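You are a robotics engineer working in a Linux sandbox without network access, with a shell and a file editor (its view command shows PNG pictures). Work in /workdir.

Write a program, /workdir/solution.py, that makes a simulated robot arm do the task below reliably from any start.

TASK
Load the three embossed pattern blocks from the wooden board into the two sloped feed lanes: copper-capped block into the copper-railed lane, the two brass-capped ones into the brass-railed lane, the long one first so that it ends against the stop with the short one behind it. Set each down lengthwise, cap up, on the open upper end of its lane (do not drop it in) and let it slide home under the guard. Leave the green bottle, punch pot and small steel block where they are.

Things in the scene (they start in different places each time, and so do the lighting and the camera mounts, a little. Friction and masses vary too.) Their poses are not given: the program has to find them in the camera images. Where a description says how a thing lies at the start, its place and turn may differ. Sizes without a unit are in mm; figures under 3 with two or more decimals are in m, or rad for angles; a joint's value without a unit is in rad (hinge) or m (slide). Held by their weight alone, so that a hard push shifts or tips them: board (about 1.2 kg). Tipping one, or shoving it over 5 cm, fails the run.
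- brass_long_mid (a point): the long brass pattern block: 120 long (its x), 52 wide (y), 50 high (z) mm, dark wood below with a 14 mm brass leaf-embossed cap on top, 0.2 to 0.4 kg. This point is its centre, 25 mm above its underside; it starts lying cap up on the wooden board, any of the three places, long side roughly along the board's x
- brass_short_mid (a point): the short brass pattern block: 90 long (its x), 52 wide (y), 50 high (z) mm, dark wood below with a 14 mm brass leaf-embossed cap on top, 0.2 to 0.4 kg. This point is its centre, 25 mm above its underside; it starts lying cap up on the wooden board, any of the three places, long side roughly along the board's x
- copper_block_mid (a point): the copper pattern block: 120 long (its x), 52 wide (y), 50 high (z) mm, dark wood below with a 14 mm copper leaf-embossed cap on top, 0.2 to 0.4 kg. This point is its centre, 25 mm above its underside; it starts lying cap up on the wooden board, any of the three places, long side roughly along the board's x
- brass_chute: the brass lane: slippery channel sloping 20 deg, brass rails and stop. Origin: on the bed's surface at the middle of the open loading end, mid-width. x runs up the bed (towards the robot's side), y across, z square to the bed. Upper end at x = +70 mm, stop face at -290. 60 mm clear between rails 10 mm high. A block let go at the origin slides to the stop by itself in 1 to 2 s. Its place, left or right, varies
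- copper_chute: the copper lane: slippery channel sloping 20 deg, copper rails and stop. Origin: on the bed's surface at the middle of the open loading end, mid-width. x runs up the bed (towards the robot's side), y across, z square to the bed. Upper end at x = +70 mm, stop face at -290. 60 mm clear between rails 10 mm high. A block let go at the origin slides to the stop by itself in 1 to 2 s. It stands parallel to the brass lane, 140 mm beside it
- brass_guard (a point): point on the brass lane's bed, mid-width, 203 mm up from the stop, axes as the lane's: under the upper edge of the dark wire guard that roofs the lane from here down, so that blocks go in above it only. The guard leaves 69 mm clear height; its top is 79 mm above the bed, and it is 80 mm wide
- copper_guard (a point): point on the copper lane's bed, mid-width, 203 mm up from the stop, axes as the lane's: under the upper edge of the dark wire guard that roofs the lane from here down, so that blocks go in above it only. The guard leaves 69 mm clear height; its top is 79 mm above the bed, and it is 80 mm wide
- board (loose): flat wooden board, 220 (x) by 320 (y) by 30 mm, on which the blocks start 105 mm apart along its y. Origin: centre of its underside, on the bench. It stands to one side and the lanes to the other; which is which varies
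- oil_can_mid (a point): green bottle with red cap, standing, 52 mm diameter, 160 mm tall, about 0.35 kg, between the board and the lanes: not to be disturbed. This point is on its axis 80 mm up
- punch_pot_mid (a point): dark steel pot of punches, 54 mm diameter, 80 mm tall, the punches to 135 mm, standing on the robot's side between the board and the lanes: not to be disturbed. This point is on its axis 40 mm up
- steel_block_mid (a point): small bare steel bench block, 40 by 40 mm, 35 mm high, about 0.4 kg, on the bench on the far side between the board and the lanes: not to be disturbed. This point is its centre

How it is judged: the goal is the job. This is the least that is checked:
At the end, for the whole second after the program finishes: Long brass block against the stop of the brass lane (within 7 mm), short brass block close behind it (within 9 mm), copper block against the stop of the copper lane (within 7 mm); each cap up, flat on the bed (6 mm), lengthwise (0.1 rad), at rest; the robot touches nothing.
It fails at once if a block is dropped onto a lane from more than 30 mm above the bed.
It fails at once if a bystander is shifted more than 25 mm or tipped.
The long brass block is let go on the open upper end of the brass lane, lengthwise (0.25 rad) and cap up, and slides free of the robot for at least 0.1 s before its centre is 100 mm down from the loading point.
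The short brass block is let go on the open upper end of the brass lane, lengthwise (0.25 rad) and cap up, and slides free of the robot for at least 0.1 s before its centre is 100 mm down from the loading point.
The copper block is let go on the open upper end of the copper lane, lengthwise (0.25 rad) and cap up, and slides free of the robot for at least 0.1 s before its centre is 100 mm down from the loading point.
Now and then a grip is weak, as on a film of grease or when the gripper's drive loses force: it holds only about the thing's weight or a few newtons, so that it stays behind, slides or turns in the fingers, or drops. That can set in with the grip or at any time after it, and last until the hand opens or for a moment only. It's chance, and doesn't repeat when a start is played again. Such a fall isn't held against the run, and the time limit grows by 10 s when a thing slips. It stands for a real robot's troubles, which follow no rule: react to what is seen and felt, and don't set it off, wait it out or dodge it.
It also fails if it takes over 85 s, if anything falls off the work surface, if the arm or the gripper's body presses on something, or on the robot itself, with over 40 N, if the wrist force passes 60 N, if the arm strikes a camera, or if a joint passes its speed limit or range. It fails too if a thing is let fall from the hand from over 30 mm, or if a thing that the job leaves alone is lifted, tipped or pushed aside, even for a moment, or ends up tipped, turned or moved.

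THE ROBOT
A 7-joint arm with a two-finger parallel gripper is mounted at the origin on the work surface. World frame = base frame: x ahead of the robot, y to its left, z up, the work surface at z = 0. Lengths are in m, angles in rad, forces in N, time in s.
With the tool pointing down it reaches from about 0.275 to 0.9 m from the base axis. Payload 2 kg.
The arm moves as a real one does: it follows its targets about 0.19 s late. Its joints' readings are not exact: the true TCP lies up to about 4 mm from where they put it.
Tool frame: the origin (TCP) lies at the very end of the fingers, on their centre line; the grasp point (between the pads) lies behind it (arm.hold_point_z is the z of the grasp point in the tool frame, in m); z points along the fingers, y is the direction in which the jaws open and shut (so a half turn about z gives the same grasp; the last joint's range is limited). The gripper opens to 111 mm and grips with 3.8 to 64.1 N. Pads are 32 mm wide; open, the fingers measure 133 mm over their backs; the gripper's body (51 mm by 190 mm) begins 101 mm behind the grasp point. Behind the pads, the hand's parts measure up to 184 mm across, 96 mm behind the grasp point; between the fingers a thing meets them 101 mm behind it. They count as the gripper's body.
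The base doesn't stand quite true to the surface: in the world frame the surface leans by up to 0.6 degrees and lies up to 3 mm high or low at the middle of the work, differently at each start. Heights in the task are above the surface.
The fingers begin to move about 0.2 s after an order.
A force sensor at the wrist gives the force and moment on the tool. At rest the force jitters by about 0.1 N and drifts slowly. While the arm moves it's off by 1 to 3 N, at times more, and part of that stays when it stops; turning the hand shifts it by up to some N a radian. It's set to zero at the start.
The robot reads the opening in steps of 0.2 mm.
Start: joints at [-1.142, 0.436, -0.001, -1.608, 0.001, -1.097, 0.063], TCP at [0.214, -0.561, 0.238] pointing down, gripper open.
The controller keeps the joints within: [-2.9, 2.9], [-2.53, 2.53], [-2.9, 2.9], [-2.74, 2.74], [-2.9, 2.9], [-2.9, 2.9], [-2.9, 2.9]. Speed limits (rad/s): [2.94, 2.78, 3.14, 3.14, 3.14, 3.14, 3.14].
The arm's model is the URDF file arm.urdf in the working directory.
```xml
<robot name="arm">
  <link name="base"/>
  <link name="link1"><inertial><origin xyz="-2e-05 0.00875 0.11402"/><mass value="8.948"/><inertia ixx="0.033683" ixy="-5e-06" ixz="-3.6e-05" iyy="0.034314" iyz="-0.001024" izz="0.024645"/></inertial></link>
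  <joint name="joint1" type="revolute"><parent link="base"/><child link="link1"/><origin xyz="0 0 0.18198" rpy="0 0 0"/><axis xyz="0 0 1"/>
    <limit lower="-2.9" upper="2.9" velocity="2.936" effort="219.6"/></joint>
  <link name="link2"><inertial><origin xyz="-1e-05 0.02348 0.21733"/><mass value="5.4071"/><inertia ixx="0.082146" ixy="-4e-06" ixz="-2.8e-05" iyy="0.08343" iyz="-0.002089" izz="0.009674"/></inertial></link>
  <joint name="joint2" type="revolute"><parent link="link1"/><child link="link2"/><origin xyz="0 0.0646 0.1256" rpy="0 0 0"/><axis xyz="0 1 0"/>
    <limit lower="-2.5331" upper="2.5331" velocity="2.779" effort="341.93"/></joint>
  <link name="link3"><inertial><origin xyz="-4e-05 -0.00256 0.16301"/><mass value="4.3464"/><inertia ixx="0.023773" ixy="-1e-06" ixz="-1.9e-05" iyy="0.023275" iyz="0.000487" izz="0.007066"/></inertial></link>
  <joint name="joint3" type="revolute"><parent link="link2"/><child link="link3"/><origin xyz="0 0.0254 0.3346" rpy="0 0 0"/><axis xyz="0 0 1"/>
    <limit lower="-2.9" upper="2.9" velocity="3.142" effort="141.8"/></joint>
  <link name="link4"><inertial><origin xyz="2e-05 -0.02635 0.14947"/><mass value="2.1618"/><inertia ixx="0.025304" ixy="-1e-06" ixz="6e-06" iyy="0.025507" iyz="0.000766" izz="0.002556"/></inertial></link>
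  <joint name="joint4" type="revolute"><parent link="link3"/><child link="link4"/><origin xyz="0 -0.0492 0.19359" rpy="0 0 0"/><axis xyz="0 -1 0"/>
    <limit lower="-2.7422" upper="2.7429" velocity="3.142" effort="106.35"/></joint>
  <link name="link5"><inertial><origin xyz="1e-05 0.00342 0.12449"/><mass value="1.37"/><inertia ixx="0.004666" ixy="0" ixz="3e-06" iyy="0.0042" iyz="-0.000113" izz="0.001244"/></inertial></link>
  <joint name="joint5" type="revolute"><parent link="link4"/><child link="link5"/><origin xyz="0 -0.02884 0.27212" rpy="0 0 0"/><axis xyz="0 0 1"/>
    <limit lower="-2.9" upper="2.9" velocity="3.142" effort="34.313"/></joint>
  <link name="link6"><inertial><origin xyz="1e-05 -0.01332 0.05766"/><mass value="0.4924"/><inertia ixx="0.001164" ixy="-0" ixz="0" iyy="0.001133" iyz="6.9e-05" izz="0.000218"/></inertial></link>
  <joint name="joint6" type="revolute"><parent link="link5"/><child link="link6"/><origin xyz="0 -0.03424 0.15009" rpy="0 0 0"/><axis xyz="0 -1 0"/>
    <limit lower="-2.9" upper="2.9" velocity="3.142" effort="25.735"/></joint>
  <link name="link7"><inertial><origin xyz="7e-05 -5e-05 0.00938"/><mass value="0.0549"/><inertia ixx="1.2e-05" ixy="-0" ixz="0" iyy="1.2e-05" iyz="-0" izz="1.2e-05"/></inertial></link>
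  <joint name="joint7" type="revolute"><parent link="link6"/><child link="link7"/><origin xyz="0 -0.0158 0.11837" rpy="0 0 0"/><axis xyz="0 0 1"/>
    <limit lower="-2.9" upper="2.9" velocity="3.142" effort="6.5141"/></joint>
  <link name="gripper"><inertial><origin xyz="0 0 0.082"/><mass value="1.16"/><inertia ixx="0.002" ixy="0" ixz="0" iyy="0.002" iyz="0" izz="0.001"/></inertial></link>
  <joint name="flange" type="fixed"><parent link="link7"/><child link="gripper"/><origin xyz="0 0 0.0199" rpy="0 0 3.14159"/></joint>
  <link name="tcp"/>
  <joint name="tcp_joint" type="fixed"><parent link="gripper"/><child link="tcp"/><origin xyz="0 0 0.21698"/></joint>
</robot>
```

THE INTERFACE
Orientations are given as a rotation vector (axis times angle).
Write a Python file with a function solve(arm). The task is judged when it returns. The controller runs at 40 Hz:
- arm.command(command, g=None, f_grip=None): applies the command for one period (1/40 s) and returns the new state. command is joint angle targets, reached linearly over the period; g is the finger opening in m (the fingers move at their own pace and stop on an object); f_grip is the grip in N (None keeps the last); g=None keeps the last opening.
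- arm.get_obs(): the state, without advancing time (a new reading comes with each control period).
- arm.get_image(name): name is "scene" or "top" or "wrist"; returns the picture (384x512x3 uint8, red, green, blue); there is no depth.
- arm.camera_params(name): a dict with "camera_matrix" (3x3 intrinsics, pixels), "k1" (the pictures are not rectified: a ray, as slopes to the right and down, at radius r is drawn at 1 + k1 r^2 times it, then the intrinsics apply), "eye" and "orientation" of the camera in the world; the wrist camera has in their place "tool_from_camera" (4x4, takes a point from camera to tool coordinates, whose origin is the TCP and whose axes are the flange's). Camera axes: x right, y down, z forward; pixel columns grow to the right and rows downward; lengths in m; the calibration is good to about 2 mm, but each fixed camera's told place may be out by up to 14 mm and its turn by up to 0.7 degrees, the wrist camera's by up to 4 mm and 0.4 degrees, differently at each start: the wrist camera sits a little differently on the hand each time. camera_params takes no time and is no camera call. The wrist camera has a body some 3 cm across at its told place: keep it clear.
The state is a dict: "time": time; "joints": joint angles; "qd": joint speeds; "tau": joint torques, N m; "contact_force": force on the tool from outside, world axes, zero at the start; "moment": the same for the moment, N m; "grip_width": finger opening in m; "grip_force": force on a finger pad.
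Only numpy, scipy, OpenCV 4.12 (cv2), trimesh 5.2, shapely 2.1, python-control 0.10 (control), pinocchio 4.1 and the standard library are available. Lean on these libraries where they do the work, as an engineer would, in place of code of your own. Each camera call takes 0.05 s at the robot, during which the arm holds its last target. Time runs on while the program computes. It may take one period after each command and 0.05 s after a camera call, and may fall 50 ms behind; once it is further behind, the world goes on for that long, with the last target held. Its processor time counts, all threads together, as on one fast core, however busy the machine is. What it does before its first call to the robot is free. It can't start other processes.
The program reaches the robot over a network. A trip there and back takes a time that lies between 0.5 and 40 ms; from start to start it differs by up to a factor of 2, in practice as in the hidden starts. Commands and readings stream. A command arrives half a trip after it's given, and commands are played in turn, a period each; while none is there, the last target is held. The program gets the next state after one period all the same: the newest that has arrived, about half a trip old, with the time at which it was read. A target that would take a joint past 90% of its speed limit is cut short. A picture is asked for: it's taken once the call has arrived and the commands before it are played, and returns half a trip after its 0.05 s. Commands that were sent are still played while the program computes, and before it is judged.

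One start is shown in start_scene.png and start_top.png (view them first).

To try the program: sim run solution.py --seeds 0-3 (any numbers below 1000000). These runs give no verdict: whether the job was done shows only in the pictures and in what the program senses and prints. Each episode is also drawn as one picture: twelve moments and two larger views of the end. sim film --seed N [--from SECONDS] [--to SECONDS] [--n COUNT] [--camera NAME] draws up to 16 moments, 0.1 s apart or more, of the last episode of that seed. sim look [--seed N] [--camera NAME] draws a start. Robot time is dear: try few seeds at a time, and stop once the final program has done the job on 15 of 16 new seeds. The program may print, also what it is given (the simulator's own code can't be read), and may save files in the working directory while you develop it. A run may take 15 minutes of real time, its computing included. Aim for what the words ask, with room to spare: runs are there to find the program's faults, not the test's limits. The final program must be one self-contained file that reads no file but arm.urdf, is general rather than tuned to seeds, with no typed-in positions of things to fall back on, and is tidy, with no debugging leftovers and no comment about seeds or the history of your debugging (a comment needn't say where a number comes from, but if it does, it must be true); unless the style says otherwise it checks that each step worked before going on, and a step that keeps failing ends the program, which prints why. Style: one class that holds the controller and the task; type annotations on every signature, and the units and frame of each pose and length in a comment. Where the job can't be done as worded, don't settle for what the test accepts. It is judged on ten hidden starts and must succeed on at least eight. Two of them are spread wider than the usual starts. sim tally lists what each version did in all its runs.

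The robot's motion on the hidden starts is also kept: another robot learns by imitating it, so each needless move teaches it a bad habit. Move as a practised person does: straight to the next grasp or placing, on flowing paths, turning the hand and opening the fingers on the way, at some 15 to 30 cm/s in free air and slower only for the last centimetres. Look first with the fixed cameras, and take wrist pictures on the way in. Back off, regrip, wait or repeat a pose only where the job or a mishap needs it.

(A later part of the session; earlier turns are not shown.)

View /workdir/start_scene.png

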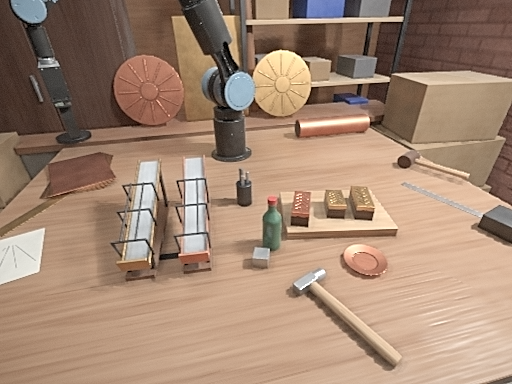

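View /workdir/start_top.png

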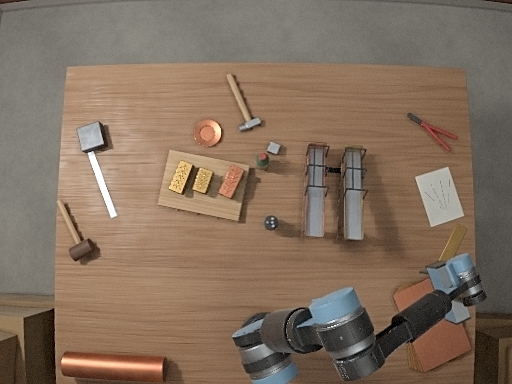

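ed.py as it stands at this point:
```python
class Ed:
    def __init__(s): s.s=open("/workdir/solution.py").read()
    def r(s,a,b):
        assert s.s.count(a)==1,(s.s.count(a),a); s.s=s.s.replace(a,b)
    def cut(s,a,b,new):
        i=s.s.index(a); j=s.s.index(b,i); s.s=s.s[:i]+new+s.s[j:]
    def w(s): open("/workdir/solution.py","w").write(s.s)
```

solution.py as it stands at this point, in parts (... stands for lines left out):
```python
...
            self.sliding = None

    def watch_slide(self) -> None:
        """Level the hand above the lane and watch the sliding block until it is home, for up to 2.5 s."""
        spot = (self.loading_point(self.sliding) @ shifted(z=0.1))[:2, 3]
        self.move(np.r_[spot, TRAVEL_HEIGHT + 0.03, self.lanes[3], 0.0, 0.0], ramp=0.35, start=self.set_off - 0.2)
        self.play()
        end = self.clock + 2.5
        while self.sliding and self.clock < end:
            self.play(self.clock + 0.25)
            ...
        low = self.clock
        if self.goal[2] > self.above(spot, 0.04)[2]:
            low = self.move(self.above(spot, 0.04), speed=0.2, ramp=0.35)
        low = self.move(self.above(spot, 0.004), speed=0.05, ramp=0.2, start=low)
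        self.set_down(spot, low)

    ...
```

```bash
cd /workdir; python3 - <<'E'
from ed import *; e=Ed()
e.r("self.above(spot, 0.004), speed=0.05","self.above(spot, 0.008), speed=0.04")
e.r("for up to 2.5 s","for up to 1.5 s"); e.r("end = self.clock + 2.5","end = self.clock + 1.5")
e.w()
E
cp solution.py dev_notes.py; sed -i '/^ *NOTE(/d' solution.py; awk 'length>120{print FILENAME": "FNR}' solution.py; cat solution.py | sed -n '1,330p'
```

```bash
cd /workdir; sed -n '331,620p' solution.py
```

```bash
cd /workdir; sed -n '621,1000p' solution.py
```

```text
solution.py: 614
"""Load three pattern blocks from a board into two sloped feed lanes.

Lengths are in m, angles in rad, forces in N and times in s. A pose is the vector
(x, y, z, yaw, pitch, roll); a frame is the same as a 4x4 matrix. The frames are:
  world  the robot's base: x ahead, y left, z up
  hand   at the TCP: x towards the wrist camera, y along the jaws, z back up the fingers
  block  at a block's centre: x along it, z out of its cap
  lanes  on the beds' plane midway between the two loading points: x down the beds, z square to them
"""
from __future__ import annotations

from collections import deque
from itertools import product
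from types import SimpleNamespace
from typing import Any, Callable, Sequence

import cv2
import numpy as np
import pinocchio as pin
from scipy.optimize import least_squares

Array = np.ndarray
View = SimpleNamespace  # a picture with its camera: see make_view

# The robot.
PERIOD = 0.025  # s
PICTURE_AGE = 0.062  # s by which a picture is typically older than the state that follows it
HAND_FROM_TOOL = np.diag([1.0, -1.0, -1.0, 1.0])
FINGER = np.array([0.032, 0.011, 0.1075])  # m, a finger's size along the hand's x, y, z
BODY = np.array([0.051, 0.190, 0.100])  # m, the gripper body's size along the hand's x, y, z
WRIST_HEIGHT = 0.355  # m of the wrist joint along the hand's z
WRIST_RANGE = (0.32, 0.85)  # m from the base axis within which the wrist has room to tilt the hand

# The things.
BLOCKS = {"long brass": ("brass", 0.120), "short brass": ("brass", 0.090), "copper": ("copper", 0.120)}  # metal, m long
BLOCK_WIDTH, BLOCK_HEIGHT, CAP_HEIGHT = 0.052, 0.050, 0.014  # m
BOARD_HEIGHT = 0.030  # m
SLOPE = np.radians(20)
LANE_SPACING, LANE_WIDTH, RAIL_HEIGHT = 0.140, 0.060, 0.010  # m
LANE_TOP, GUARD_START, LANE_STOP = -0.070, 0.087, 0.290  # m along the lanes' x
GUARD_WIDTH, GUARD_HEIGHT = 0.080, 0.079  # m
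STAND_HEIGHT = 0.146  # m of the loading points above the bench; every wrist picture refines it
BOTTLE_HEIGHT, POT_HEIGHT = 0.160, 0.080  # m
SEARCH_AREA = (0.22, 0.95, -0.62, 0.62)  # m, world x and y limits of the bench within reach

# The motion.
SPEED, TURN_RATE, RAMP = 0.28, 1.1, 0.5  # m/s, rad/s, s to reach them
CREEP, OVERTRAVEL = 0.02, 0.009  # m/s when feeling for a surface, m by which it may lie lower
TRAVEL_HEIGHT = 0.23  # m, world z of the empty hand's TCP in transit
CARRY_HEIGHT = 0.25  # m, world z of the TCP with a block
TIP_HEIGHT = 0.018  # m of the fingertips above a held block's underside, to clear the rails
OPENINGS = (0.080, 0.072, 0.065)  # m, the usual one and narrower ones for tight places
GRIP, HARD_GRIP = 30.0, 60.0  # N
FORCE_LIMIT = 38.0  # N on the wrist at which any move is broken off
MISHAPS = 4  # with one block, before giving up


# ---------------------------------------------------------------- geometry

def frame(pose: Sequence[float]) -> Array:
    """The frame of a pose, in the same parent frame."""
    matrix = np.eye(4)
    matrix[:3, :3] = pin.rpy.rpyToMatrix(pose[5], pose[4], pose[3])
    matrix[:3, 3] = pose[:3]
    return matrix


def pose_of(matrix: Array) -> Array:
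    """The pose of a frame, in the same parent frame."""
    return np.r_[matrix[:3, 3], pin.rpy.matrixToRpy(matrix[:3, :3])[::-1]]


def shifted(x: float = 0.0, y: float = 0.0, z: float = 0.0, pitch: float = 0.0) -> Array:
    """A frame moved by x, y, z (m) and pitched (rad) in its parent."""
    return frame([x, y, z, 0.0, pitch, 0.0])


def apply(matrix: Array, points: Array) -> Array:
    """Points (m) of a frame, expressed in its parent."""
    return points @ matrix[:3, :3].T + matrix[:3, 3]


def corners(size: Sequence[float]) -> Array:
    """The corners (m) of a box about its centre."""
    return np.array(list(product((-0.5, 0.5), repeat=3))) * size


def lattice(xs: Sequence[float], ys: Sequence[float], zs: Sequence[float]) -> Array:
    """All points (m) with the given coordinates, as an array of shape (x, y, z, 3)."""
    return np.stack(np.meshgrid(xs, ys, zs, indexing="ij"), axis=-1)


def block_size(name: str) -> Array:
    """A block's size (m) along its own axes."""
    return np.array([BLOCKS[name][1], BLOCK_WIDTH, BLOCK_HEIGHT])


def hand_boxes(opening: float) -> list[tuple[Array, Array]]:
    """Centre and size (m, hand frame) of both fingers and the body at an opening (m)."""
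    boxes = [(np.array([0.0, side * (opening + FINGER[1]) / 2, FINGER[2] / 2]), FINGER) for side in (-1, 1)]
    return boxes + [(np.array([0.0, 0.0, FINGER[2] + BODY[2] / 2]), BODY)]


def progress(elapsed: float, duration: float, ramp: float) -> float:
    """The share of a move that is done; its speed rises and falls in half cosines of `ramp` s."""
    def covered(time: float) -> float:
        if time >= ramp:
            return time - ramp / 2
        return max(time / 2 - ramp / (2 * np.pi) * np.sin(np.pi * time / ramp), 0.0) if time > 0 else 0.0
    return (covered(elapsed) - covered(elapsed - duration + ramp)) / (duration - ramp)


# ---------------------------------------------------------------- vision

def make_view(image: Array, camera: dict[str, Any], world_from_camera: Array) -> View:
    """A picture with its lens and frame; `clear` is zero where the hand or its load is in the way."""
    return View(image=image.astype(np.float32), matrix=camera["camera_matrix"], k1=camera["k1"],
                frame=world_from_camera, from_world=np.linalg.inv(world_from_camera),
                clear=np.ones(image.shape[:2], np.float32))


def rebased(view: View, parent: Array) -> View:
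    """The same picture, with a frame (world) standing in for the world."""
    return View(**{**vars(view), "frame": np.linalg.inv(parent) @ view.frame, "from_world": view.from_world @ parent})


def pixels(view: View, points: Array) -> Array:
    """Where points (m, camera frame) are drawn."""
    slopes = points[..., :2] / np.maximum(points[..., 2:], 0.01)
    radius2 = np.minimum((slopes ** 2).sum(-1, keepdims=True), 1.5)
    return slopes * (1 + view.k1 * radius2) * view.matrix[0, 0] + view.matrix[:2, 2]


def sample(image: Array, where: Array) -> Array:
    """The image at a 2-D array of pixel places; zero outside it."""
    return cv2.remap(image, where.astype(np.float32), None, cv2.INTER_LINEAR)


def hide(view: View, points: Array) -> None:
    """Mark the hull of points (m, world) as being in the way."""
    hull = cv2.convexHull(pixels(view, apply(view.from_world, points.reshape(-1, 3))).astype(np.int32))
    cv2.fillConvexPoly(view.clear, hull, 0)


def tints(view: View, points: Array) -> dict[str, Array]:
    """How much each of a 2-D array of points (m, world) looks like each material, from 0 to 1.

    The colours are log ratios, which shade does not change, taken against the bench's.
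    """
    where = pixels(view, apply(view.from_world, points))
    red, green, blue = np.moveaxis(np.log(sample(view.image, where) + 4), -1, 0)
    seen = (sample(view.clear, where) > 0.99).astype(np.float32)
    bench = np.log(view.image[100:280:6, 100:412:6].reshape(-1, 3) + 4)
    redness = red - green - np.median(bench[:, 0] - bench[:, 1])
    yellowness = green - blue - np.median(bench[:, 1] - bench[:, 2])
    dark = np.clip((np.median(bench[:, 1]) - green - 0.3) / 0.4, 0, 1)
    raw = {"brass": np.minimum((yellowness - 0.5 * redness - 0.06) / 0.2, 1 - dark),
           "copper": np.minimum(np.minimum(redness - 0.04, yellowness + 0.2) / 0.16, 1 - dark),
           "brass hue": (yellowness - 0.5 * redness + 0.06) / 0.2,
           "copper hue": np.minimum(redness + 0.04, yellowness + 0.2) / 0.16,
           "grey": -(redness + yellowness + 0.1) / 0.25,
           "red": (redness - 0.12) / 0.25,
           "green": np.minimum(-redness - 0.1, yellowness - redness - 0.1) / 0.15,
           "dark steel": np.minimum(-(redness + yellowness + 0.1) / 0.25, 0.5 + dark)}
    return {"seen": seen, "hue": yellowness - redness,
            **{key: np.clip(value, 0, 1) * seen for key, value in raw.items()}}


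def around(pose: Array, reach: float) -> Array:
    """The x and y limits (m) of a square that reaches `reach` m from a pose."""
    return np.repeat(pose[:2], 2) + reach * np.array([-1, 1, -1, 1])


def plan_points(area: Sequence[float], height: float, cell: float) -> Array:
    """A level grid of points (m, world) over an area (x and y limits), `cell` m apart."""
    return lattice(np.arange(area[0], area[1], cell), np.arange(area[2], area[3], cell), [height])[:, :, 0]


def match_rectangles(view: View, material: str, area: Sequence[float], height: float, cell: float,
                     size: Sequence[float], yaws: Sequence[float],
                     offsets: Sequence[float] = (0.0,)) -> tuple[Array, float]:
    """Best pose (world) of level rectangles of a material that lie side by side at `offsets` (m).

    They are `size` m long and wide, `height` m up and centred within `area` (world x and y limits).
    The score is the mean tint inside them less that in a band around them.
    """
    band = 0.014
    reach = int((np.hypot(size[0] / 2, size[1] / 2 + max(offsets)) + band) / cell) + 1
    points = plan_points(area + reach * cell * np.array([-1, 1, -1, 1]), height, cell)
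    tint = tints(view, points)[material]
    x, y = np.mgrid[-reach:reach + 1, -reach:reach + 1] * cell
    best = (np.zeros(6), -np.inf)
    for yaw in yaws:
        along, across = x * np.cos(yaw) + y * np.sin(yaw), y * np.cos(yaw) - x * np.sin(yaw)
        outside = np.min([np.maximum(abs(along) - size[0] / 2, abs(across - offset) - size[1] / 2)
                          for offset in offsets], axis=0)
        inner = np.clip(0.5 - outside / cell, 0, 1)
        ring = np.clip(0.5 - (outside - band) / cell, 0, 1) - inner
        kernel = (inner / inner.sum() - ring / ring.sum()).astype(np.float32)
        _, score, _, (column, row) = cv2.minMaxLoc(cv2.matchTemplate(tint, kernel, cv2.TM_CCORR))
        if score > best[1]:
            best = (np.r_[points[row + reach, column + reach], yaw, 0.0, 0.0], score)
    return best


def match_cap(view: View, name: str, near: Array, reach: float, yaws: Sequence[float]) -> tuple[Array, float]:
    """Best pose (world) and score of a cap-up block within `reach` m of a pose, at that pose's height."""
    pose, score = match_rectangles(view, BLOCKS[name][0], around(near, reach), near[2] + BLOCK_HEIGHT / 2,
                                   0.003 if reach < 0.1 else 0.005, block_size(name)[:2], yaws)
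    pose[2] = near[2]
    return pose, score


def edge(start: Sequence[float], end: Sequence[float], inward: Sequence[float], count: int,
         blur: float = 0.0) -> Array:
    """Rows of (point, direction, inward direction, extra pixel noise) along a model's edge (m)."""
    points = np.linspace(start, end, count)
    along = (points[-1] - points[0]) / np.linalg.norm(points[-1] - points[0])
    return np.hstack([points, np.tile([*along, *inward, blur], (count, 1))])


def fit_edges(view: View, edges: Array, place: Callable[[Array], Array], guess: Array, spread: Array,
              contrast: Callable[[Array], Array], reaches: Sequence[int]) -> tuple[Array, float]:
    """Refine a pose so that a model's edges lie on the picture's.

    `place` gives the model's frame in the camera's for a pose, `spread` is the doubt in the guess,
    `contrast` rates the colour's inward slope, and each reach (pixels) is one round of searching.
    Returns the pose and the share of the visible edge points that agree with it.
    """
    def misfit(step: Array) -> Array:
        drawn = pixels(view, apply(place(guess + step * spread), points))
        return ((drawn - found) * normals).sum(1) / noise

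    def residuals(step: Array) -> Array:
        miss = misfit(step)
        return np.r_[np.sign(miss) * np.sqrt(np.log1p(miss ** 2)), step]

    best, agreement = np.zeros(len(guess)), 0.0
    for reach in reaches:
        to_camera = place(guess + best * spread)
        at, along, inward = (pixels(view, apply(to_camera, edges[:, :3] + 1e-3 * nudge))
                             for nudge in (0.0, edges[:, 3:6], edges[:, 6:9]))
        along = (along - at) / (np.linalg.norm(along - at, axis=1, keepdims=True) + 1e-12)
        normals = along[:, ::-1] * [1, -1]
        normals *= np.sign((normals * (inward - at)).sum(1, keepdims=True))
        offsets = np.arange(-reach - 2, reach + 3)
        scan = at[:, None] + offsets[:, None] * normals[:, None]
        clear = sample(view.clear, scan) > 0.99
        colours = sum(sample(view.image, scan + side * along[:, None]) for side in (-1, 0, 1)) / 3
        strength = contrast((colours[:, 2:] - colours[:, :-2]) / 2) * (clear[:, 2:] & clear[:, :-2])
        peak = (strength[:, 1:-1] * (1 - 0.4 * (offsets[2:-2] / reach) ** 2)).argmax(1) + 1
        before, top, after = (strength[np.arange(len(peak)), peak + k] for k in (-1, 0, 1))
        seen = clear[:, reach:reach + 5].all(1)
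        use = seen & (top > 2.5) & (top >= np.maximum(before, after))
        if use.sum() < 12:
            return guess, 0.0
        shift = offsets[peak + 1] + 0.5 * (after - before) / np.maximum(2 * top - before - after, 1e-6)
        points, found, normals = edges[use, :3], (at + shift[:, None] * normals)[use], normals[use]
        noise = max(0.6, reach / 5) + edges[use, 9]
        best = least_squares(residuals, best, method="lm", xtol=1e-2, ftol=1e-2, x_scale=1.0).x
        agreement = (np.abs(misfit(best)) < 2).sum() / seen.sum()
    return guess + best * spread, agreement


def hand_edges(opening: float) -> Array:
    """The outline (m, hand frame) of the fingers and the body as the wrist camera sees it."""
    edges = [edge((0.019, -0.020, 0.1125), (0.019, 0.033, 0.1125), (-1, 0, 0), 12)]
    for side in (-1, 1):
        back = opening / 2 + np.array([0.0097, 0.01145, 0.004, 0.007])
        edges += [edge((0.0146, side * back[0], 0.004), (0.0146, side * back[1], 0.075), (0, -side, 0), 24),
                  edge((0.0146, side * back[2], 0.0), (0.0146, side * back[3], 0.0), (0, 0, 1), 6)]
    return np.vstack(edges)


def cap_edges(name: str) -> Array:
    """The outline (m, block frame) of a cap's top face, whose edges are rounded."""
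    x, y, z = block_size(name) / 2 - 0.0008
    return np.vstack([edges for side in (-1, 1) for edges in (
        edge((0.004 - x, side * y, z), (x - 0.004, side * y, z), (0, -side, 0), 24, 0.2),
        edge((side * x, 0.004 - y, z), (side * x, y - 0.004, z), (-side, 0, 0), 14, 0.2))])


def fit_cap(view: View, name: str, guess: Array, spread: Sequence[float], brightness: float,
            reaches: Sequence[int]) -> tuple[Array, float]:
    """Refine a block's pose (world) on its cap's outline.

    The outline is a step up in the metal's colour plus, with the weight `brightness`, any step in brightness.
    """
    metal = np.array([0.0, 1.0, -1.2] if BLOCKS[name][0] == "brass" else [1.0, -1.15, 0.0], np.float32)
    return fit_edges(view, cap_edges(name), lambda pose: view.from_world @ frame(pose), guess, np.array(spread),
                     lambda slope: slope @ metal + brightness * np.abs(slope[..., 1]), reaches)


def relief(view: View) -> Array:
    """The fine detail in a wrist picture of the cap between the fingers, as a unit vector."""
    points = lattice(np.arange(-0.025, 0.035, 0.0006), np.arange(-0.018, 0.018, 0.0006), [BLOCK_HEIGHT - TIP_HEIGHT])
    patch = sample(view.image, pixels(view, apply(view.from_world @ view.hand, points[:, :, 0])))[..., 0]
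    detail = np.abs(patch - cv2.GaussianBlur(patch, (0, 0), 2))
    detail = cv2.GaussianBlur(detail, (0, 0), 1) - cv2.GaussianBlur(detail, (0, 0), 5)
    return detail.ravel() / (np.linalg.norm(detail) + 1e-9)


def fit_lanes(view: View, guess: Array, spread: Array, free: Sequence[float],
              reaches: Sequence[int]) -> tuple[Array, float]:
    """Refine the lanes' pose (world) on the beds' borders; right and left bed are bare up to x = `free` (m)."""
    eye = apply(np.linalg.inv(frame(guess)), view.frame[:3, 3])
    edges = []
    for middle, end in zip((-LANE_SPACING / 2, LANE_SPACING / 2), free):
        edges.append(edge((LANE_TOP, middle - 0.018, 0), (LANE_TOP, middle + 0.018, 0), (1, 0, 0), 8))
        for side in (-1, 1):
            y = middle + side * LANE_WIDTH / 2
            # Where a rail's inner wall shows, the border lies somewhere on that wall.
            wall = max(side * (y - eye[1]), 0.0) * RAIL_HEIGHT * view.matrix[0, 0] / eye[2] ** 2
            z = RAIL_HEIGHT / 2 if wall else RAIL_HEIGHT
            edges.append(edge((LANE_TOP + 0.008, y, z), (end - 0.025, y, z), (0, -side, 0), 36, wall / 2))
    return fit_edges(view, np.vstack(edges), lambda pose: view.from_world @ frame(pose), guess, spread,
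                     lambda slope: slope[..., 2] - slope[..., 0], reaches)


def bed_border(view: View, lanes: Array, ys: Sequence[float], near: float, sign: float) -> tuple[float, float]:
    """The lanes' x (m), within 60 mm of `near`, at which the bare beds at `ys` (m) begin (sign +1) or
    end (sign -1), and the size of that step in greyness. `lanes` is their pose (world)."""
    xs = near + np.linspace(-0.06, 0.06, 61)
    points = lattice(xs, np.add.outer(ys, np.linspace(-0.02, 0.02, 11)).ravel(), [0.0])[:, :, 0]
    grey = sign * tints(view, apply(frame(lanes), points))["grey"].mean(1)
    split = np.cumsum(grey - grey.mean())[:-1].argmin() + 1
    return xs[split - 1:split + 1].mean(), grey[split:].mean() - grey[:split].mean()


# ---------------------------------------------------------------- the robot and its job
```

```text

class LaneLoader:
    """Finds the blocks and the lanes, and loads the blocks one by one.

    A mishap that may be put right raises InterruptedError; one that ends the job raises RuntimeError.
    """

    def __init__(self, arm: Any) -> None:
        self.arm = arm
        self.model = pin.buildModelFromUrdf("arm.urdf")
        self.data = self.model.createData()
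        self.tcp = self.model.getFrameId("tcp")
        self.cameras = {name: arm.camera_params(name) for name in ("top", "wrist")}
        self.hand_from_camera = HAND_FROM_TOOL @ self.cameras["wrist"]["tool_from_camera"]

        self.state = arm.get_obs()
        self.history = deque([self.state], maxlen=40)
        self.joints = np.array(self.state["joints"])  # rad, the last joint target
        self.opening = self.state["grip_width"]  # m, the ordered finger opening
        self.grip = GRIP  # N, the ordered grip
        self.clock = 0.0  # s of motion played
        self.goal = pose_of(self.hand_at(self.joints))  # world pose of the hand once all moves are done
        self.moves: list[tuple[float, float, float, Array]] = []  # start, duration, ramp (s), change of pose
        self.set_off = 0.0  # clock time from which the hand may travel sideways
        self.backing_off = 0.0  # clock time until which a force already met is not reported again

        self.blocks: dict[str, Array] = {}  # world poses of the blocks not yet seen to be home
        self.current = ""  # the block being dealt with
        self.lanes = np.zeros(6)  # world pose of the lanes
        self.lanes_from_top = np.zeros(6)  # the same as the top camera has it
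        self.lanes_seen = False  # whether the wrist camera has refined self.lanes
        self.lane_y: dict[str, float] = {}  # m, each metal's lane along the lanes' y
        self.free = {"brass": LANE_STOP, "copper": LANE_STOP}  # m, lanes' x at which each bare bed ends
        self.bystanders = np.zeros((0, 3))  # m, world points on the bottle and the pot
        self.registered = False  # whether the top camera's offset has been taken out
        self.held: str | None = None
        self.in_hand = np.zeros(6)  # pose of the held block in the hand frame
        self.pattern = np.zeros(0)  # its cap's relief as it looked in that pose
        self.sliding: str | None = None  # the block that has been let go but not yet seen to be home

    # ------------------------------------------------------------ controller

    def hand_at(self, joints: Array) -> Array:
        """The hand's frame in the world."""
        pin.framesForwardKinematics(self.model, self.data, joints)
        return self.data.oMf[self.tcp].homogeneous @ HAND_FROM_TOOL

    def hand(self) -> Array:
        """The hand's pose (world) by the last reading."""
        pose = pose_of(self.hand_at(self.state["joints"]))
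        pose[3] -= 2 * np.pi * np.round((pose[3] - self.goal[3]) / (2 * np.pi))
        return pose

    def solve_joints(self, pose: Array) -> Array:
        """The next joint target towards a hand pose (world).

        The spare joint keeps the elbow upright, the wrist from flipping and the step small.
        """
        goal, joints = frame(pose), self.joints.copy()
        posture, inertia = np.array([0.0, 0.0, 1.0, 0.0, 0.4, 0.0, 0.0]), 4.0
        weights = posture + inertia
        for _ in range(3):
            now = self.hand_at(joints)
            error = np.r_[goal[:3, 3] - now[:3, 3], pin.log3(goal[:3, :3] @ now[:3, :3].T)]
            jacobian = pin.computeFrameJacobian(self.model, self.data, joints, self.tcp, pin.LOCAL_WORLD_ALIGNED)
            wish = inertia * self.joints / weights - joints
            gram = jacobian / weights @ jacobian.T + 1e-6 * np.eye(6)
            joints += wish + jacobian.T @ np.linalg.solve(gram, error - jacobian @ wish) / weights
        if np.linalg.norm(error[:3]) > 0.01 or np.any(np.abs(joints) > self.model.upperPositionLimit - 0.03):
            raise RuntimeError(f"the hand cannot reach {pose.round(3)}")
        step = joints - self.joints
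        return self.joints + step / max(np.abs(step / self.model.velocityLimit).max() / (0.8 * PERIOD), 1.0)

    def move(self, goal: Array, speed: float = SPEED, ramp: float = RAMP, start: float = 0.0) -> float:
        """Add a straight move to a hand pose (world), from now or a later clock time.

        Moves that overlap in time add up, which rounds the corners. Returns the clock time at which
        this one begins to slow down.
        """
        change = goal - self.goal
        cruise = max(np.linalg.norm(change[:3]) / speed, np.abs(change[3:]).max() / TURN_RATE, ramp)
        start = max(start, self.clock)
        self.moves.append((start, cruise + ramp, ramp, change))
        self.goal = goal.copy()
        return start + cruise

    def rise(self, height: float, ramp: float = RAMP) -> float:
        """Add a move straight up to at least a world z (m). Returns when it begins to slow down."""
        return self.move(np.r_[self.goal[:2], max(height, self.goal[2]), self.goal[3:]], ramp=ramp)

    def target(self, clock: float) -> Array:
        """The hand pose (world) that is due at a clock time."""
        return self.goal - sum((1 - progress(clock - start, duration, ramp)) * change
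                               for start, duration, ramp, change in self.moves)

    def tick(self, step: float = PERIOD) -> None:
        """Play one control period, which advances the moves by `step` s, and watch for mishaps."""
        self.clock += step
        self.moves = [move for move in self.moves if self.clock < move[0] + move[1]]
        self.joints = self.solve_joints(self.target(self.clock))
        self.state = self.arm.command(self.joints, g=self.opening, f_grip=self.grip)
        self.history.append(self.state)
        if self.held and self.weak_grip():
            self.grip = HARD_GRIP
        if self.clock > self.backing_off and np.linalg.norm(self.state["contact_force"]) > FORCE_LIMIT:
            self.halt()
            raise InterruptedError("the hand met something")
        if self.held and not self.holding():
            raise InterruptedError("it slipped out of the hand")

    def play(self, until: float | None = None) -> None:
        """Play up to a clock time, or until all moves are done."""
        while self.moves if until is None else self.clock < until:
            self.tick()

    def play_until(self, done: Callable[[], bool], timeout: float) -> bool:
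        """Play until a condition holds, for at most `timeout` s. Returns whether it came to hold."""
        end = self.clock + timeout
        while self.clock < end and not done():
            self.tick()
        return done()

    def halt(self) -> None:
        """Drop all moves and hold the hand where it is."""
        self.goal, self.moves = self.hand(), []
        self.backing_off = self.clock + 0.8

    def brake(self) -> None:
        """Drop all moves and come smoothly to rest."""
        ramp, now = 0.3, self.target(self.clock)
        change = (self.target(self.clock + PERIOD) - now) / PERIOD * ramp
        self.goal, self.moves = now + change / 2, [(self.clock - ramp, 2 * ramp, ramp, change)]

    def holding(self) -> bool:
        """Whether the fingers stand a block's width apart."""
        return abs(self.state["grip_width"] - BLOCK_WIDTH) < 0.006

    def weak_grip(self, readings: int = 1) -> bool:
        """Whether the pads have pressed well short of the usual grip in the last readings."""
        return all(state["grip_force"] < 0.85 * GRIP for state in list(self.history)[-readings:])

    def feel_down(self, goal: Array, normal: Array, start: float) -> float:
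        """Creep to just past a hand pose (world) against a direction (world), from a clock time, and stop at
        the first touch. Returns how far above the pose (m) that was."""
        def height() -> float:
            return (self.hand() - goal)[:3] @ normal

        def touching() -> bool:
            pushes = [state["contact_force"] @ normal for state in list(self.history)[-16:]]
            speed = np.linalg.norm((self.target(self.clock + PERIOD) - self.target(self.clock))[:3]) / PERIOD
            doubt = 35 * speed + (4.0 if height() > 0.015 else 0.0)  # N: the sensor is noisy at speed
            return np.mean(pushes[-2:]) - np.mean(pushes[:10]) > 2.5 + doubt

        self.move(np.r_[goal[:3] - OVERTRAVEL * normal, goal[3:]], speed=CREEP, ramp=0.2, start=start)
        self.play_until(lambda: touching() or not self.moves, 6.0)
        self.halt()
        return height()

    def open_hand(self) -> None:
        """Let go, and wait until the fingers are off the block."""
        self.held, self.opening, self.grip = None, OPENINGS[0], GRIP
        if not self.play_until(lambda: self.state["grip_width"] > BLOCK_WIDTH + 0.004, 1.5):
            raise RuntimeError("the fingers do not open")

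    # ------------------------------------------------------------ looking

    def top_view(self) -> View:
        """A picture from the top camera."""
        camera = self.cameras["top"]
        mount = pin.SE3(pin.exp3(np.asarray(camera["orientation"])), np.asarray(camera["eye"]))
        return make_view(self.arm.get_image("top"), camera, mount.homogeneous)

    def wrist_view(self) -> View:
        """A picture from the wrist camera. `hand` is the hand's frame (world) when it was taken, and
        `past_body` is like `clear` without the fingers."""
        image = self.arm.get_image("wrist")
        self.state = self.arm.get_obs()
        self.history.append(self.state)
        times = [state["time"] for state in self.history]
        joints = np.array([np.interp(self.state["time"] - PICTURE_AGE, times, track)
                           for track in np.transpose([state["joints"] for state in self.history])])
        hand = self.hand_at(joints)
        view = make_view(image, self.cameras["wrist"], hand @ self.hand_from_camera)
        body_row = pixels(view, apply(view.from_world @ hand, np.array([0.021, 0.0, FINGER[2]])))[1]
        view.clear[int(body_row):] = 0
        view.hand, view.past_body = hand, view.clear.copy()
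        for centre, size in hand_boxes(self.state["grip_width"])[:2]:
            hide(view, apply(hand, centre + corners(size + 0.003)))
        return view

    def glance(self, moment: float, take: Callable[[], View]) -> View:
        """Take a picture at a clock time without breaking stride: the target stands still during the
        call, so it runs ahead by half that time before it and catches up after it."""
        self.play(moment - 2 * PERIOD)
        self.tick(PERIOD + 0.03)
        view = take()
        self.tick(PERIOD + 0.03)
        return view

    def calibrate_wrist_camera(self) -> None:
        """Find how the wrist camera sits on the hand from the fingers' outline."""
        told = self.hand_from_camera
        view = make_view(self.arm.get_image("wrist"), self.cameras["wrist"], told)
        error, agreement = fit_edges(
            view, hand_edges(self.state["grip_width"]), lambda pose: np.linalg.inv(told @ frame(pose)),
            np.zeros(6), np.repeat([0.002, 0.004], 3), lambda slope: -slope[..., 0], (12, 5, 2))
        if agreement > 0.6:
            self.hand_from_camera = told @ frame(error)

    def survey(self) -> None:
        """Find the lanes, the blocks and the tall bystanders with the top camera."""
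        view = self.top_view()
        self.find_lanes(view)
        self.find_blocks(view)
        self.find_bystanders(view)

    def find_lanes(self, view: View) -> None:
        """Find the pair of grey beds, and tell the lanes apart by their rails and stops."""
        middle, sides = (LANE_TOP + LANE_STOP) / 2, (-LANE_SPACING / 2, LANE_SPACING / 2)
        pose, score = match_rectangles(
            view, "grey", SEARCH_AREA, STAND_HEIGHT - middle * np.sin(SLOPE), 0.009,
            ((LANE_STOP - LANE_TOP) * np.cos(SLOPE), LANE_WIDTH), np.radians(np.arange(-48, 49, 4)), sides)
        pose = pose_of(frame(pose) @ shifted(pitch=SLOPE) @ shifted(x=-middle))
        overhang = bed_border(view, pose, sides, LANE_TOP, 1.0)[0] - LANE_TOP
        pose[:2] = apply(frame(pose), np.array([overhang, 0.0, 0.0]))[:2]
        pose, agreement = fit_lanes(view, pose, np.array([0.01, 0.01, 1e-4, 0.06, 1e-4, 1e-4]),
                                    (LANE_STOP, LANE_STOP), (6, 4, 2))
        if score < 0.3 or agreement < 0.3:
            raise RuntimeError("the lanes were not found")
        self.lanes, self.lanes_from_top = pose, pose.copy()
        hues = []
        for y in sides:
            rails = lattice(np.linspace(LANE_TOP, LANE_STOP, 40), y + np.array([-0.032, 0.032]), [RAIL_HEIGHT])
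            stop = lattice(LANE_STOP + np.array([-0.004, 0.002]), y + np.linspace(-0.03, 0.03, 40), [0.02])
            metal = np.stack([rails.reshape(-1, 3), stop.reshape(-1, 3)])
            hues.append(tints(view, apply(frame(pose), metal))["hue"].mean())
        self.lane_y = {"brass": sides[np.argmax(hues)], "copper": sides[np.argmin(hues)]}

    def find_blocks(self, view: View) -> None:
        """Find the two brass caps, tell the long one from the short one, and find the copper cap beside them."""
        yaws, nudges = np.radians(np.arange(-90, 90, 12)), np.radians(np.arange(-9, 10, 3))
        rest, spots = View(**{**vars(view), "clear": view.clear.copy()}), []
        for _ in range(2):
            area = around(spots[0], 0.3) if spots else SEARCH_AREA
            area = np.clip(area, np.repeat(SEARCH_AREA[::2], 2), np.repeat(SEARCH_AREA[1::2], 2))
            spot, _ = match_rectangles(rest, "brass", area, BOARD_HEIGHT + BLOCK_HEIGHT, 0.007,
                                       (0.105, BLOCK_WIDTH), yaws)
            hide(rest, apply(frame(spot), corners((0.14, 0.07, 0.0))))
            spots.append(spot - [0, 0, BLOCK_HEIGHT / 2, 0, 0, 0])
        pairings = [{name: match_cap(view, name, spot, 0.02, spot[3] + nudges)
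                     for name, spot in zip(("long brass", "short brass"), order)} for order in (spots, spots[::-1])]
        matches = max(pairings, key=lambda pairing: sum(score for _, score in pairing.values()))
        spot, _ = match_cap(view, "copper", np.mean(spots, axis=0), 0.24, yaws)
        matches["copper"] = match_cap(view, "copper", spot, 0.01, spot[3] + nudges)
        for name, (pose, score) in matches.items():
            if score < 0.25:
                raise RuntimeError(f"the {name} block was not found")
            self.blocks[name] = pose

    def find_bystanders(self, view: View) -> None:
        """Find the bottle and the pot, between the board and the lanes, and outline them with points."""
        middle = (self.lanes[1] + np.mean([pose[1] for pose in self.blocks.values()])) / 2
        area = (*SEARCH_AREA[:2], middle - 0.25, middle + 0.25)
        points = plan_points(area, BOTTLE_HEIGHT, 0.004)
        tint = tints(view, points)
        rating = cv2.blur(tint["red"], (5, 5)) * cv2.blur(tint["green"], (19, 19))
        bottle = points[np.unravel_index(rating.argmax(), rating.shape)] * [1, 1, 0]

        hide(view, apply(frame(self.lanes), lattice((LANE_TOP - 0.01, LANE_STOP), (-0.115, 0.115), (0.0, 0.05))))
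        robot_side = (area[0], self.lanes[0] + GUARD_START, *area[2:])
        pot = match_rectangles(view, "dark steel", robot_side, POT_HEIGHT, 0.004, (0.05, 0.05), (0.0,))[0][:3]
        pot[2] = 0.0

        turn = np.linspace(0, 2 * np.pi, 16, endpoint=False)
        circle = np.c_[np.cos(turn), np.sin(turn), np.zeros(len(turn))]
        rings = [(bottle, 0.017, BOTTLE_HEIGHT), (bottle, 0.021, 0.130), (pot, 0.020, 0.135), (pot, 0.020, 0.105)]
        rings += [(bottle, 0.026, z) for z in (0.03, 0.07, 0.11)] + [(pot, 0.027, z) for z in (0.04, POT_HEIGHT)]
        self.bystanders = np.vstack([axis + radius * circle + [0, 0, z] for axis, radius, z in rings])

    def see_block(self, name: str, view: View) -> bool:
        """Refine a lying block's pose in a wrist picture. Returns whether it was seen."""
        known = frame(self.blocks[name])
        view = rebased(view, known)
        pose, _ = match_cap(view, name, np.zeros(6), 0.02 if self.registered else 0.042, np.radians([-10, -5, 0, 5, 10]))
        height, tilt = (0.003, 0.02) if self.strayed(name) else (0.0005, 0.002)
        pose, agreement = fit_cap(view, name, pose, (0.006, 0.006, height, 0.06, tilt, tilt), 0.7, (7, 4, 2))
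        pose = pose_of(known @ frame(pose))
        if agreement < 0.5:
            return False
        # The top camera's error is much the same for everything nearby.
```

```text
        offset = np.r_[(pose - self.blocks[name])[:2], 0.0]
        for other in self.blocks.values():
            other[:3] += offset
        self.bystanders += offset
        if not self.lanes_seen:
            self.lanes[:3] += offset
        self.registered = True
        self.blocks[name] = pose
        return True

    def check_length(self, view: View) -> None:
        """Swap the two brass blocks if a wrist picture from above shows the one taken for long to be short."""
        names = ("long brass", "short brass")
        plan = rebased(view, frame(self.blocks[names[0]]))
        as_long, as_short = (match_cap(plan, name, np.zeros(6), 0.02, (0.0,))[1] for name in names)
        if as_short > as_long + 0.08:
            self.blocks.update(zip(names, [self.blocks[name] for name in names[::-1]]))
            raise InterruptedError("it was mistaken for the short one")

    def see_load(self, view: View) -> float:
        """Check how the block sits in the hand, and mark it as being in the way.

        Returns how far it has shifted, as a multiple of what the picture's own error can explain.
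        """
        shift, pattern = 0.0, relief(view)
        if pattern @ self.pattern < 0.45:
            self.grip = HARD_GRIP
            close = rebased(view, view.hand)
            close.clear = view.past_body
            pose, agreement = fit_cap(close, self.held, self.in_hand, (0.01, 0.001, 0.01, 0.005, 0.2, 0.002), 0.1,
                                      (16, 7, 3, 2))
            if agreement < 0.4 or abs(pose[4]) > 0.45:
                raise InterruptedError("it turned in the hand")
            shift = (np.abs(pose - self.in_hand)[[0, 2, 4]] / (0.01, 0.008, 0.08)).max()
            if shift > 1:
                self.in_hand, self.pattern = pose * [1, 0, 1, 0, 1, 0], pattern
        hide(view, apply(view.hand @ frame(self.in_hand), corners(block_size(self.held) + [0.012, 0.004, 0.004])))
        return shift

    def see_lanes(self, view: View) -> bool:
        """Refine the lanes' pose in a wrist picture. Returns whether they were seen."""
        free = [self.free[metal] for metal in sorted(self.lane_y, key=self.lane_y.get)]
        doubt = (0.004, 0.003, 0.002, 0.01) if self.lanes_seen else (0.02, 0.02, 0.006, 0.03)
        pose, agreement = fit_lanes(view, self.lanes, np.r_[doubt, 0.005, 0.005], free,
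                                    (10, 3) if self.lanes_seen else (22, 8, 3))
        if agreement < 0.35:
            return False
        self.lanes, self.lanes_seen = np.r_[pose[:4], SLOPE, 0.0], True
        return True

    def see_home(self, name: str, view: View, lanes: Array) -> bool:
        """Whether a block has slid all the way down its lane, given the lanes' pose (world) for this camera."""
        metal, length = BLOCKS[name]
        home = self.free[metal] - length
        rear, step = bed_border(view, lanes, [self.lane_y[metal]], home, -1.0)
        top = lattice(home + np.linspace(0.005, 0.05, 12), self.lane_y[metal] + np.linspace(-0.02, 0.02, 11),
                      [BLOCK_HEIGHT])[:, :, 0]
        tint = tints(view, apply(frame(lanes), top))
        cap = tint[metal + " hue"].sum() / max(tint["seen"].sum(), 1.0)
        return abs(rear - home) < 0.014 and step > 0.3 and cap > 0.3

    def see_lost_block(self, name: str, view: View, near: Array) -> bool:
        """Search a wrist picture for a block that lies cap up around a point (m, world). Returns whether it does."""
        for other, pose in self.blocks.items():
            if other != name:
                hide(view, apply(frame(pose), corners(block_size(other))))
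        for metal, y in self.lane_y.items():
            roofed = lattice((min(self.free[metal], GUARD_START), LANE_STOP), (y - 0.03, y + 0.03), (0.0, BLOCK_HEIGHT))
            hide(view, apply(frame(self.lanes), roofed))

        def fit_on(support: Array, height: float, tilt: float) -> tuple[Array, float]:
            """The pose (world) and its rating, on a frame (world), with a doubt in height (m) and tilt (rad)."""
            plan = rebased(view, support)
            centre = np.r_[apply(np.linalg.inv(support), near)[:2], BLOCK_HEIGHT / 2]
            pose, score = match_cap(plan, name, centre, 0.2, np.radians(np.arange(-90, 90, 8)))
            pose, agreement = fit_cap(plan, name, pose, (0.01, 0.01, height, 0.1, tilt, tilt), 0.5, (8, 5, 3, 2))
            return pose_of(support @ frame(pose)), agreement * (score > 0.37)

        halfway = shifted(z=BOARD_HEIGHT / 2)
        on_board = fit_on(halfway, 0.03, 0.003)[0][2] > (BOARD_HEIGHT + BLOCK_HEIGHT) / 2
        flat = fit_on(shifted(z=BOARD_HEIGHT * on_board), 0.001, 0.003)
        on_lane = fit_on(frame(self.lanes) @ shifted(z=RAIL_HEIGHT / 2), 0.005, 0.1)
        pose, rating = max(flat, on_lane, key=lambda fit: fit[1])
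        if rating < 0.65:
            pose, rating = fit_on(halfway, 0.015, 0.25)  # it leans on something
        if rating >= 0.65:
            self.blocks[name] = pose
        return rating >= 0.65

    # ------------------------------------------------------------ planning

    def strayed(self, name: str) -> bool:
        """Whether a block lies anywhere but flat on the board."""
        pose = self.blocks[name]
        return abs(pose[2] - BOARD_HEIGHT - BLOCK_HEIGHT / 2) > 0.008 or np.abs(pose[4:]).max() > 0.05

    def obstacles(self, name: str) -> Array:
        """Points (m, world) on everything the hand must keep off while it takes a block."""
        points = [self.bystanders]
        points += [apply(frame(pose), cap_edges(other)[:, :3]) for other, pose in self.blocks.items()
                   if other not in (name, self.sliding)]
        for y in self.lane_y.values():
            sides = np.array([-0.5, 0.5])
            rails = lattice(np.linspace(LANE_TOP, LANE_STOP, 25), y + sides * (LANE_WIDTH + 0.01), [RAIL_HEIGHT])
            guard = lattice(np.linspace(GUARD_START, LANE_STOP, 15), y + sides * GUARD_WIDTH, [GUARD_HEIGHT])
            points += [apply(frame(self.lanes), part.reshape(-1, 3)) for part in (rails, guard)]
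        return np.vstack(points)

    def choose_grasp(self, name: str) -> tuple[Array, Array, float, float]:
        """The best grasp across a block: the hand's pose (world), the block's pose in the hand, the
        opening (m) and a cost. It is upright and central unless that comes too near to something."""
        block = frame(self.blocks[name])
        if np.cos(self.blocks[name][3] - self.lanes[3]) < -0.1:
            block = block @ frame([0, 0, 0, np.pi, 0, 0])
            self.blocks[name] = pose_of(block)
        nearby = apply(np.linalg.inv(block), self.obstacles(name))
        nearby = np.vstack([nearby[np.linalg.norm(nearby[:, :2], axis=1) < 0.17], np.ones(3)])
        nearby[:, 1] = -np.abs(nearby[:, 1])  # the hand is symmetric, so one finger stands for both
        options = product((0.0, -0.17, 0.17, -0.35, 0.35), (0.0, -0.01, 0.01, -0.02, 0.02), (0.0, 0.008), OPENINGS)
        best = (np.eye(4), 0.0, np.inf)
        for pitch, x, lift, opening in options:
            cost = 8 * abs(pitch) + 150 * (abs(x) + lift + OPENINGS[0] - opening)
            if cost >= best[2]:
                continue
            height = TIP_HEIGHT + lift + FINGER[0] / 2 * np.sin(abs(pitch)) - BLOCK_HEIGHT / 2
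            grasp = shifted(x=x + self.arm.hold_point_z * np.sin(pitch), z=height, pitch=pitch)
            wrist = apply(block @ grasp, np.array([0.0, 0.0, WRIST_HEIGHT]))
            if pitch and not WRIST_RANGE[0] < np.hypot(*wrist[:2]) < WRIST_RANGE[1]:
                continue
            local = apply(np.linalg.inv(grasp), nearby)
            finger, _, body = ((np.abs(local - centre) - size / 2).max(1).min() for centre, size in hand_boxes(opening))
            cost += 1000 * (max(0.006 - finger, 0.0) + max(0.012 - body, 0.0))
            if cost < best[2]:
                best = (grasp, opening, cost)
        return pose_of(block @ best[0]), pose_of(np.linalg.inv(best[0])), best[1], best[2]

    def next_block(self) -> str:
        """Of the blocks whose turn it may be, the one that is easiest to take."""
        waiting = [name for name in self.blocks if name != self.sliding]
        ready = [name for name in waiting if name != "short brass" or "long brass" not in waiting]
        return min(ready, key=lambda name: self.choose_grasp(name)[3]
                   + 5 * np.linalg.norm(self.blocks[name][:2] - self.goal[:2]))

    def above(self, block: Array, height: float) -> Array:
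        """The hand pose (world) that holds its block `height` m above a block frame (world)."""
        return pose_of(block @ shifted(z=height) @ np.linalg.inv(frame(self.in_hand)))

    def loading_point(self, name: str) -> Array:
        """The frame (world) of a block set down on the upper end of its lane."""
        return frame(self.lanes) @ shifted(y=self.lane_y[BLOCKS[name][0]], z=BLOCK_HEIGHT / 2)

    # ------------------------------------------------------------ the job

    def overhead(self, aim: Array) -> bool:
        """Whether the hand can go straight down to a pose (world)."""
        return np.linalg.norm((aim - self.goal)[:2]) < 0.02 and np.abs(aim - self.goal)[3:].max() < 0.2

    def hover(self, aim: Array) -> float:
        """Add the moves that take the empty hand to above a pose (world). Returns when they begin to slow down."""
        if self.goal[2] < TRAVEL_HEIGHT:
            self.set_off = self.rise(TRAVEL_HEIGHT, 0.35)
        return self.move(np.r_[aim[:2], max(TRAVEL_HEIGHT, aim[2] + 0.12), aim[3:]], start=self.set_off)

    def pick(self, name: str) -> None:
        """Travel to a block, looking on the way in, and close the hand on it."""
        aim, in_hand, self.opening, cost = self.choose_grasp(name)
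        # Off the board, low things that were not surveyed may lie under the fingers.
        strayed = self.strayed(name)
        short = np.array([0, 0, 0.024 * strayed, 0, 0, 0])
        if self.overhead(aim):
            self.move(np.r_[aim[:2], self.goal[2], aim[3:]], ramp=0.25)
            down = self.move(aim + short, speed=0.2)
        else:
            arrive = self.hover(aim)
            down = self.move(aim + short, speed=0.2, start=arrive)
            seen = False
            for moment in (arrive + 0.15, arrive + 0.6):
                view = self.glance(moment, self.wrist_view)
                if self.see_block(name, view) and not seen:
                    _, in_hand, self.opening, cost = self.choose_grasp(name)
                    seen = True
                aim = pose_of(frame(self.blocks[name]) @ np.linalg.inv(frame(in_hand)))
                self.move(aim + short, ramp=0.25)
            if not seen:
                raise InterruptedError("it is not where it was")
            if name == "long brass":
                self.check_length(view)
        if self.sliding:
            self.confirm_home(self.glance(down + 0.3, self.top_view), self.lanes_from_top)
            if self.sliding:
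                self.current = self.sliding
                raise InterruptedError("it was not seen to slide home")
        if strayed:
            self.feel_down(aim + [0, 0, OVERTRAVEL, 0, 0, 0], np.array([0.0, 0.0, 1.0]), down + 0.3)
            self.move(self.goal + [0, 0, 0.002, 0, 0, 0], ramp=0.1)
        self.play()
        self.play(self.clock + 2 * PERIOD)
        self.opening = 0.0
        self.play_until(lambda: not self.weak_grip(), 0.8)
        if self.weak_grip() or not self.holding():
            raise InterruptedError("the grasp failed")
        self.held = name
        self.in_hand = pose_of(np.linalg.inv(frame(self.goal)) @ frame(self.blocks[name])) * [1, 0, 1, 0, 1, 0]

    def carry(self) -> float:
        """Lift the held block and bring it down towards its lane, looking on the way in.

        Returns the clock time from which the hand is to creep the rest of the way.
        """
        name = self.held
        lifted = self.rise(CARRY_HEIGHT)
        arrive = self.move(self.above(self.loading_point(name), 0.09), start=lifted)
        low = self.move(self.above(self.loading_point(name), 0.018), speed=0.12, start=arrive)
        strayed = self.strayed(name)
        self.pattern = relief(self.glance(self.clock + 0.1, self.wrist_view)) * (not strayed)
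        if self.play_until(lambda: self.weak_grip(6), lifted - self.clock - 2 * PERIOD):
            raise InterruptedError("the grip is weak")
        if self.see_load(self.glance(lifted, self.wrist_view)) > 1.7 and not strayed:
            raise InterruptedError("it slid in the hand")
        seen = False
        for moment in (arrive + 0.05, arrive + 0.66):
            view = self.glance(moment, self.wrist_view)
            self.see_load(view)
            seen |= self.see_lanes(view)
            self.move(self.above(self.loading_point(name), 0.018), ramp=0.25)
        if not seen:
            raise InterruptedError("its lane was not seen")
        return low + 0.28

    def set_down(self, block: Array, start: float) -> float:
        """Lower the held block onto a block frame (world) until it touches. Returns how far above it (m) that was."""
        return self.feel_down(self.above(block, 0.0), block[:3, 2], start)

    def load(self, start: float) -> None:
        """Set the held block on the bed between the rails, creeping from a clock time, and let it go."""
        name = self.held
        for _ in range(3):
            height = self.set_down(self.loading_point(name), start)
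            if height < 0.007:
                break
            view = self.wrist_view()
            self.see_load(view)
            self.see_lanes(view)
            miss = pose_of(np.linalg.inv(self.loading_point(name)) @ view.hand @ frame(self.in_hand))
            if abs(miss[1]) + abs(miss[3]) * BLOCKS[name][1] / 2 < 0.003 and miss[2] < 0.014:
                break
            self.move(self.above(self.loading_point(name), 0.018), ramp=0.3)
            self.play()
        else:
            raise InterruptedError("it does not go between the rails")
        self.open_hand()
        self.sliding, self.blocks[name] = name, pose_of(self.loading_point(name))
        self.set_off = self.rise(TRAVEL_HEIGHT, 0.35)

    def confirm_home(self, view: View, lanes: Array) -> None:
        """Tick the sliding block off if a picture shows it home, given the lanes' pose (world) for this camera."""
        if self.see_home(self.sliding, view, lanes):
            metal, length = BLOCKS[self.sliding]
            self.free[metal] -= length
            del self.blocks[self.sliding]
            self.sliding = None

    def watch_slide(self) -> None:
        """Level the hand above the lane and watch the sliding block until it is home, for up to 1.5 s."""
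        spot = (self.loading_point(self.sliding) @ shifted(z=0.1))[:2, 3]
        self.move(np.r_[spot, TRAVEL_HEIGHT + 0.03, self.lanes[3], 0.0, 0.0], ramp=0.35, start=self.set_off - 0.2)
        self.play()
        end = self.clock + 1.5
        while self.sliding and self.clock < end:
            self.play(self.clock + 0.25)
            self.confirm_home(self.wrist_view(), self.lanes)

    def put_back(self) -> None:
        """Set the held block back where it was taken from, so that it can be taken afresh."""
        spot = frame(self.blocks[self.held])
        if np.linalg.norm((self.goal - self.above(spot, 0.0))[:2]) > 0.02:
            lifted = self.rise(CARRY_HEIGHT + 0.04)
            arrive = self.move(np.r_[self.above(spot, 0.0)[:2], self.goal[2], self.above(spot, 0.0)[3:]], start=lifted)
            self.play(arrive + 0.2)
        low = self.clock
        if self.goal[2] > self.above(spot, 0.04)[2]:
            low = self.move(self.above(spot, 0.04), speed=0.2, ramp=0.35)
        low = self.move(self.above(spot, 0.008), speed=0.04, ramp=0.2, start=low)
        self.set_down(spot, low)

    def recover(self, name: str) -> None:
        """After a mishap: put down what is held, then find where the block has got to."""
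        self.brake()
        if self.held and self.holding():
            try:
                self.put_back()
            except InterruptedError:
                self.brake()
        here = self.hand()
        near = here[:3] if self.held else self.blocks[name][:3]
        over_lanes = abs(apply(np.linalg.inv(frame(self.lanes)), near)[1]) < LANE_SPACING
        self.open_hand()
        self.set_off = self.rise(TRAVEL_HEIGHT if over_lanes else min(here[2] + 0.1, CARRY_HEIGHT), 0.35)
        if over_lanes:
            self.sliding = name
            self.watch_slide()
            if not self.sliding:
                return
            self.sliding = None
        self.search(name, near)

    def search(self, name: str, near: Array) -> None:
        """Find a block around a point (m, world), and end above it: only from there does its height show."""
        for look in range(3):
            self.play()
            self.play(self.clock + 0.15)
            if self.see_lost_block(name, self.wrist_view(), near):
                aim, near = self.choose_grasp(name)[0], self.blocks[name][:3]
                if look == 2 or self.overhead(aim):
                    return
                self.hover(aim)
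            elif look == 0:
                self.hover(np.r_[near[:2], TRAVEL_HEIGHT - 0.05, self.goal[3], 0.0, 0.0])
            else:
                break
        raise RuntimeError(f"the {name} block does not lie cap up where it can be taken")

    def run(self) -> None:
        """Do the whole job."""
        self.calibrate_wrist_camera()
        self.survey()
        mishaps = dict.fromkeys(BLOCKS, 0)
        while self.blocks:
            self.current = self.sliding if list(self.blocks) == [self.sliding] else self.next_block()
            try:
                if self.current == self.sliding:
                    self.watch_slide()
                    if self.sliding:
                        raise InterruptedError("it was not seen to slide home")
                else:
                    self.pick(self.current)
                    self.load(self.carry())
            except InterruptedError as mishap:
                print(f"Mishap with the {self.current} block: {mishap}")
                mishaps[self.current] += 1
                if mishaps[self.current] > MISHAPS:
                    raise RuntimeError(f"too many mishaps with the {self.current} block") from mishap
                self.recover(self.current)
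        self.play(self.clock + 0.4)


def solve(arm: Any) -> None:
    """Load the lanes, or print why that could not be done."""
    try:
        LaneLoader(arm).run()
        print("All three blocks are home.")
    except (RuntimeError, InterruptedError) as reason:
        print(f"Stopped: {reason}")
```

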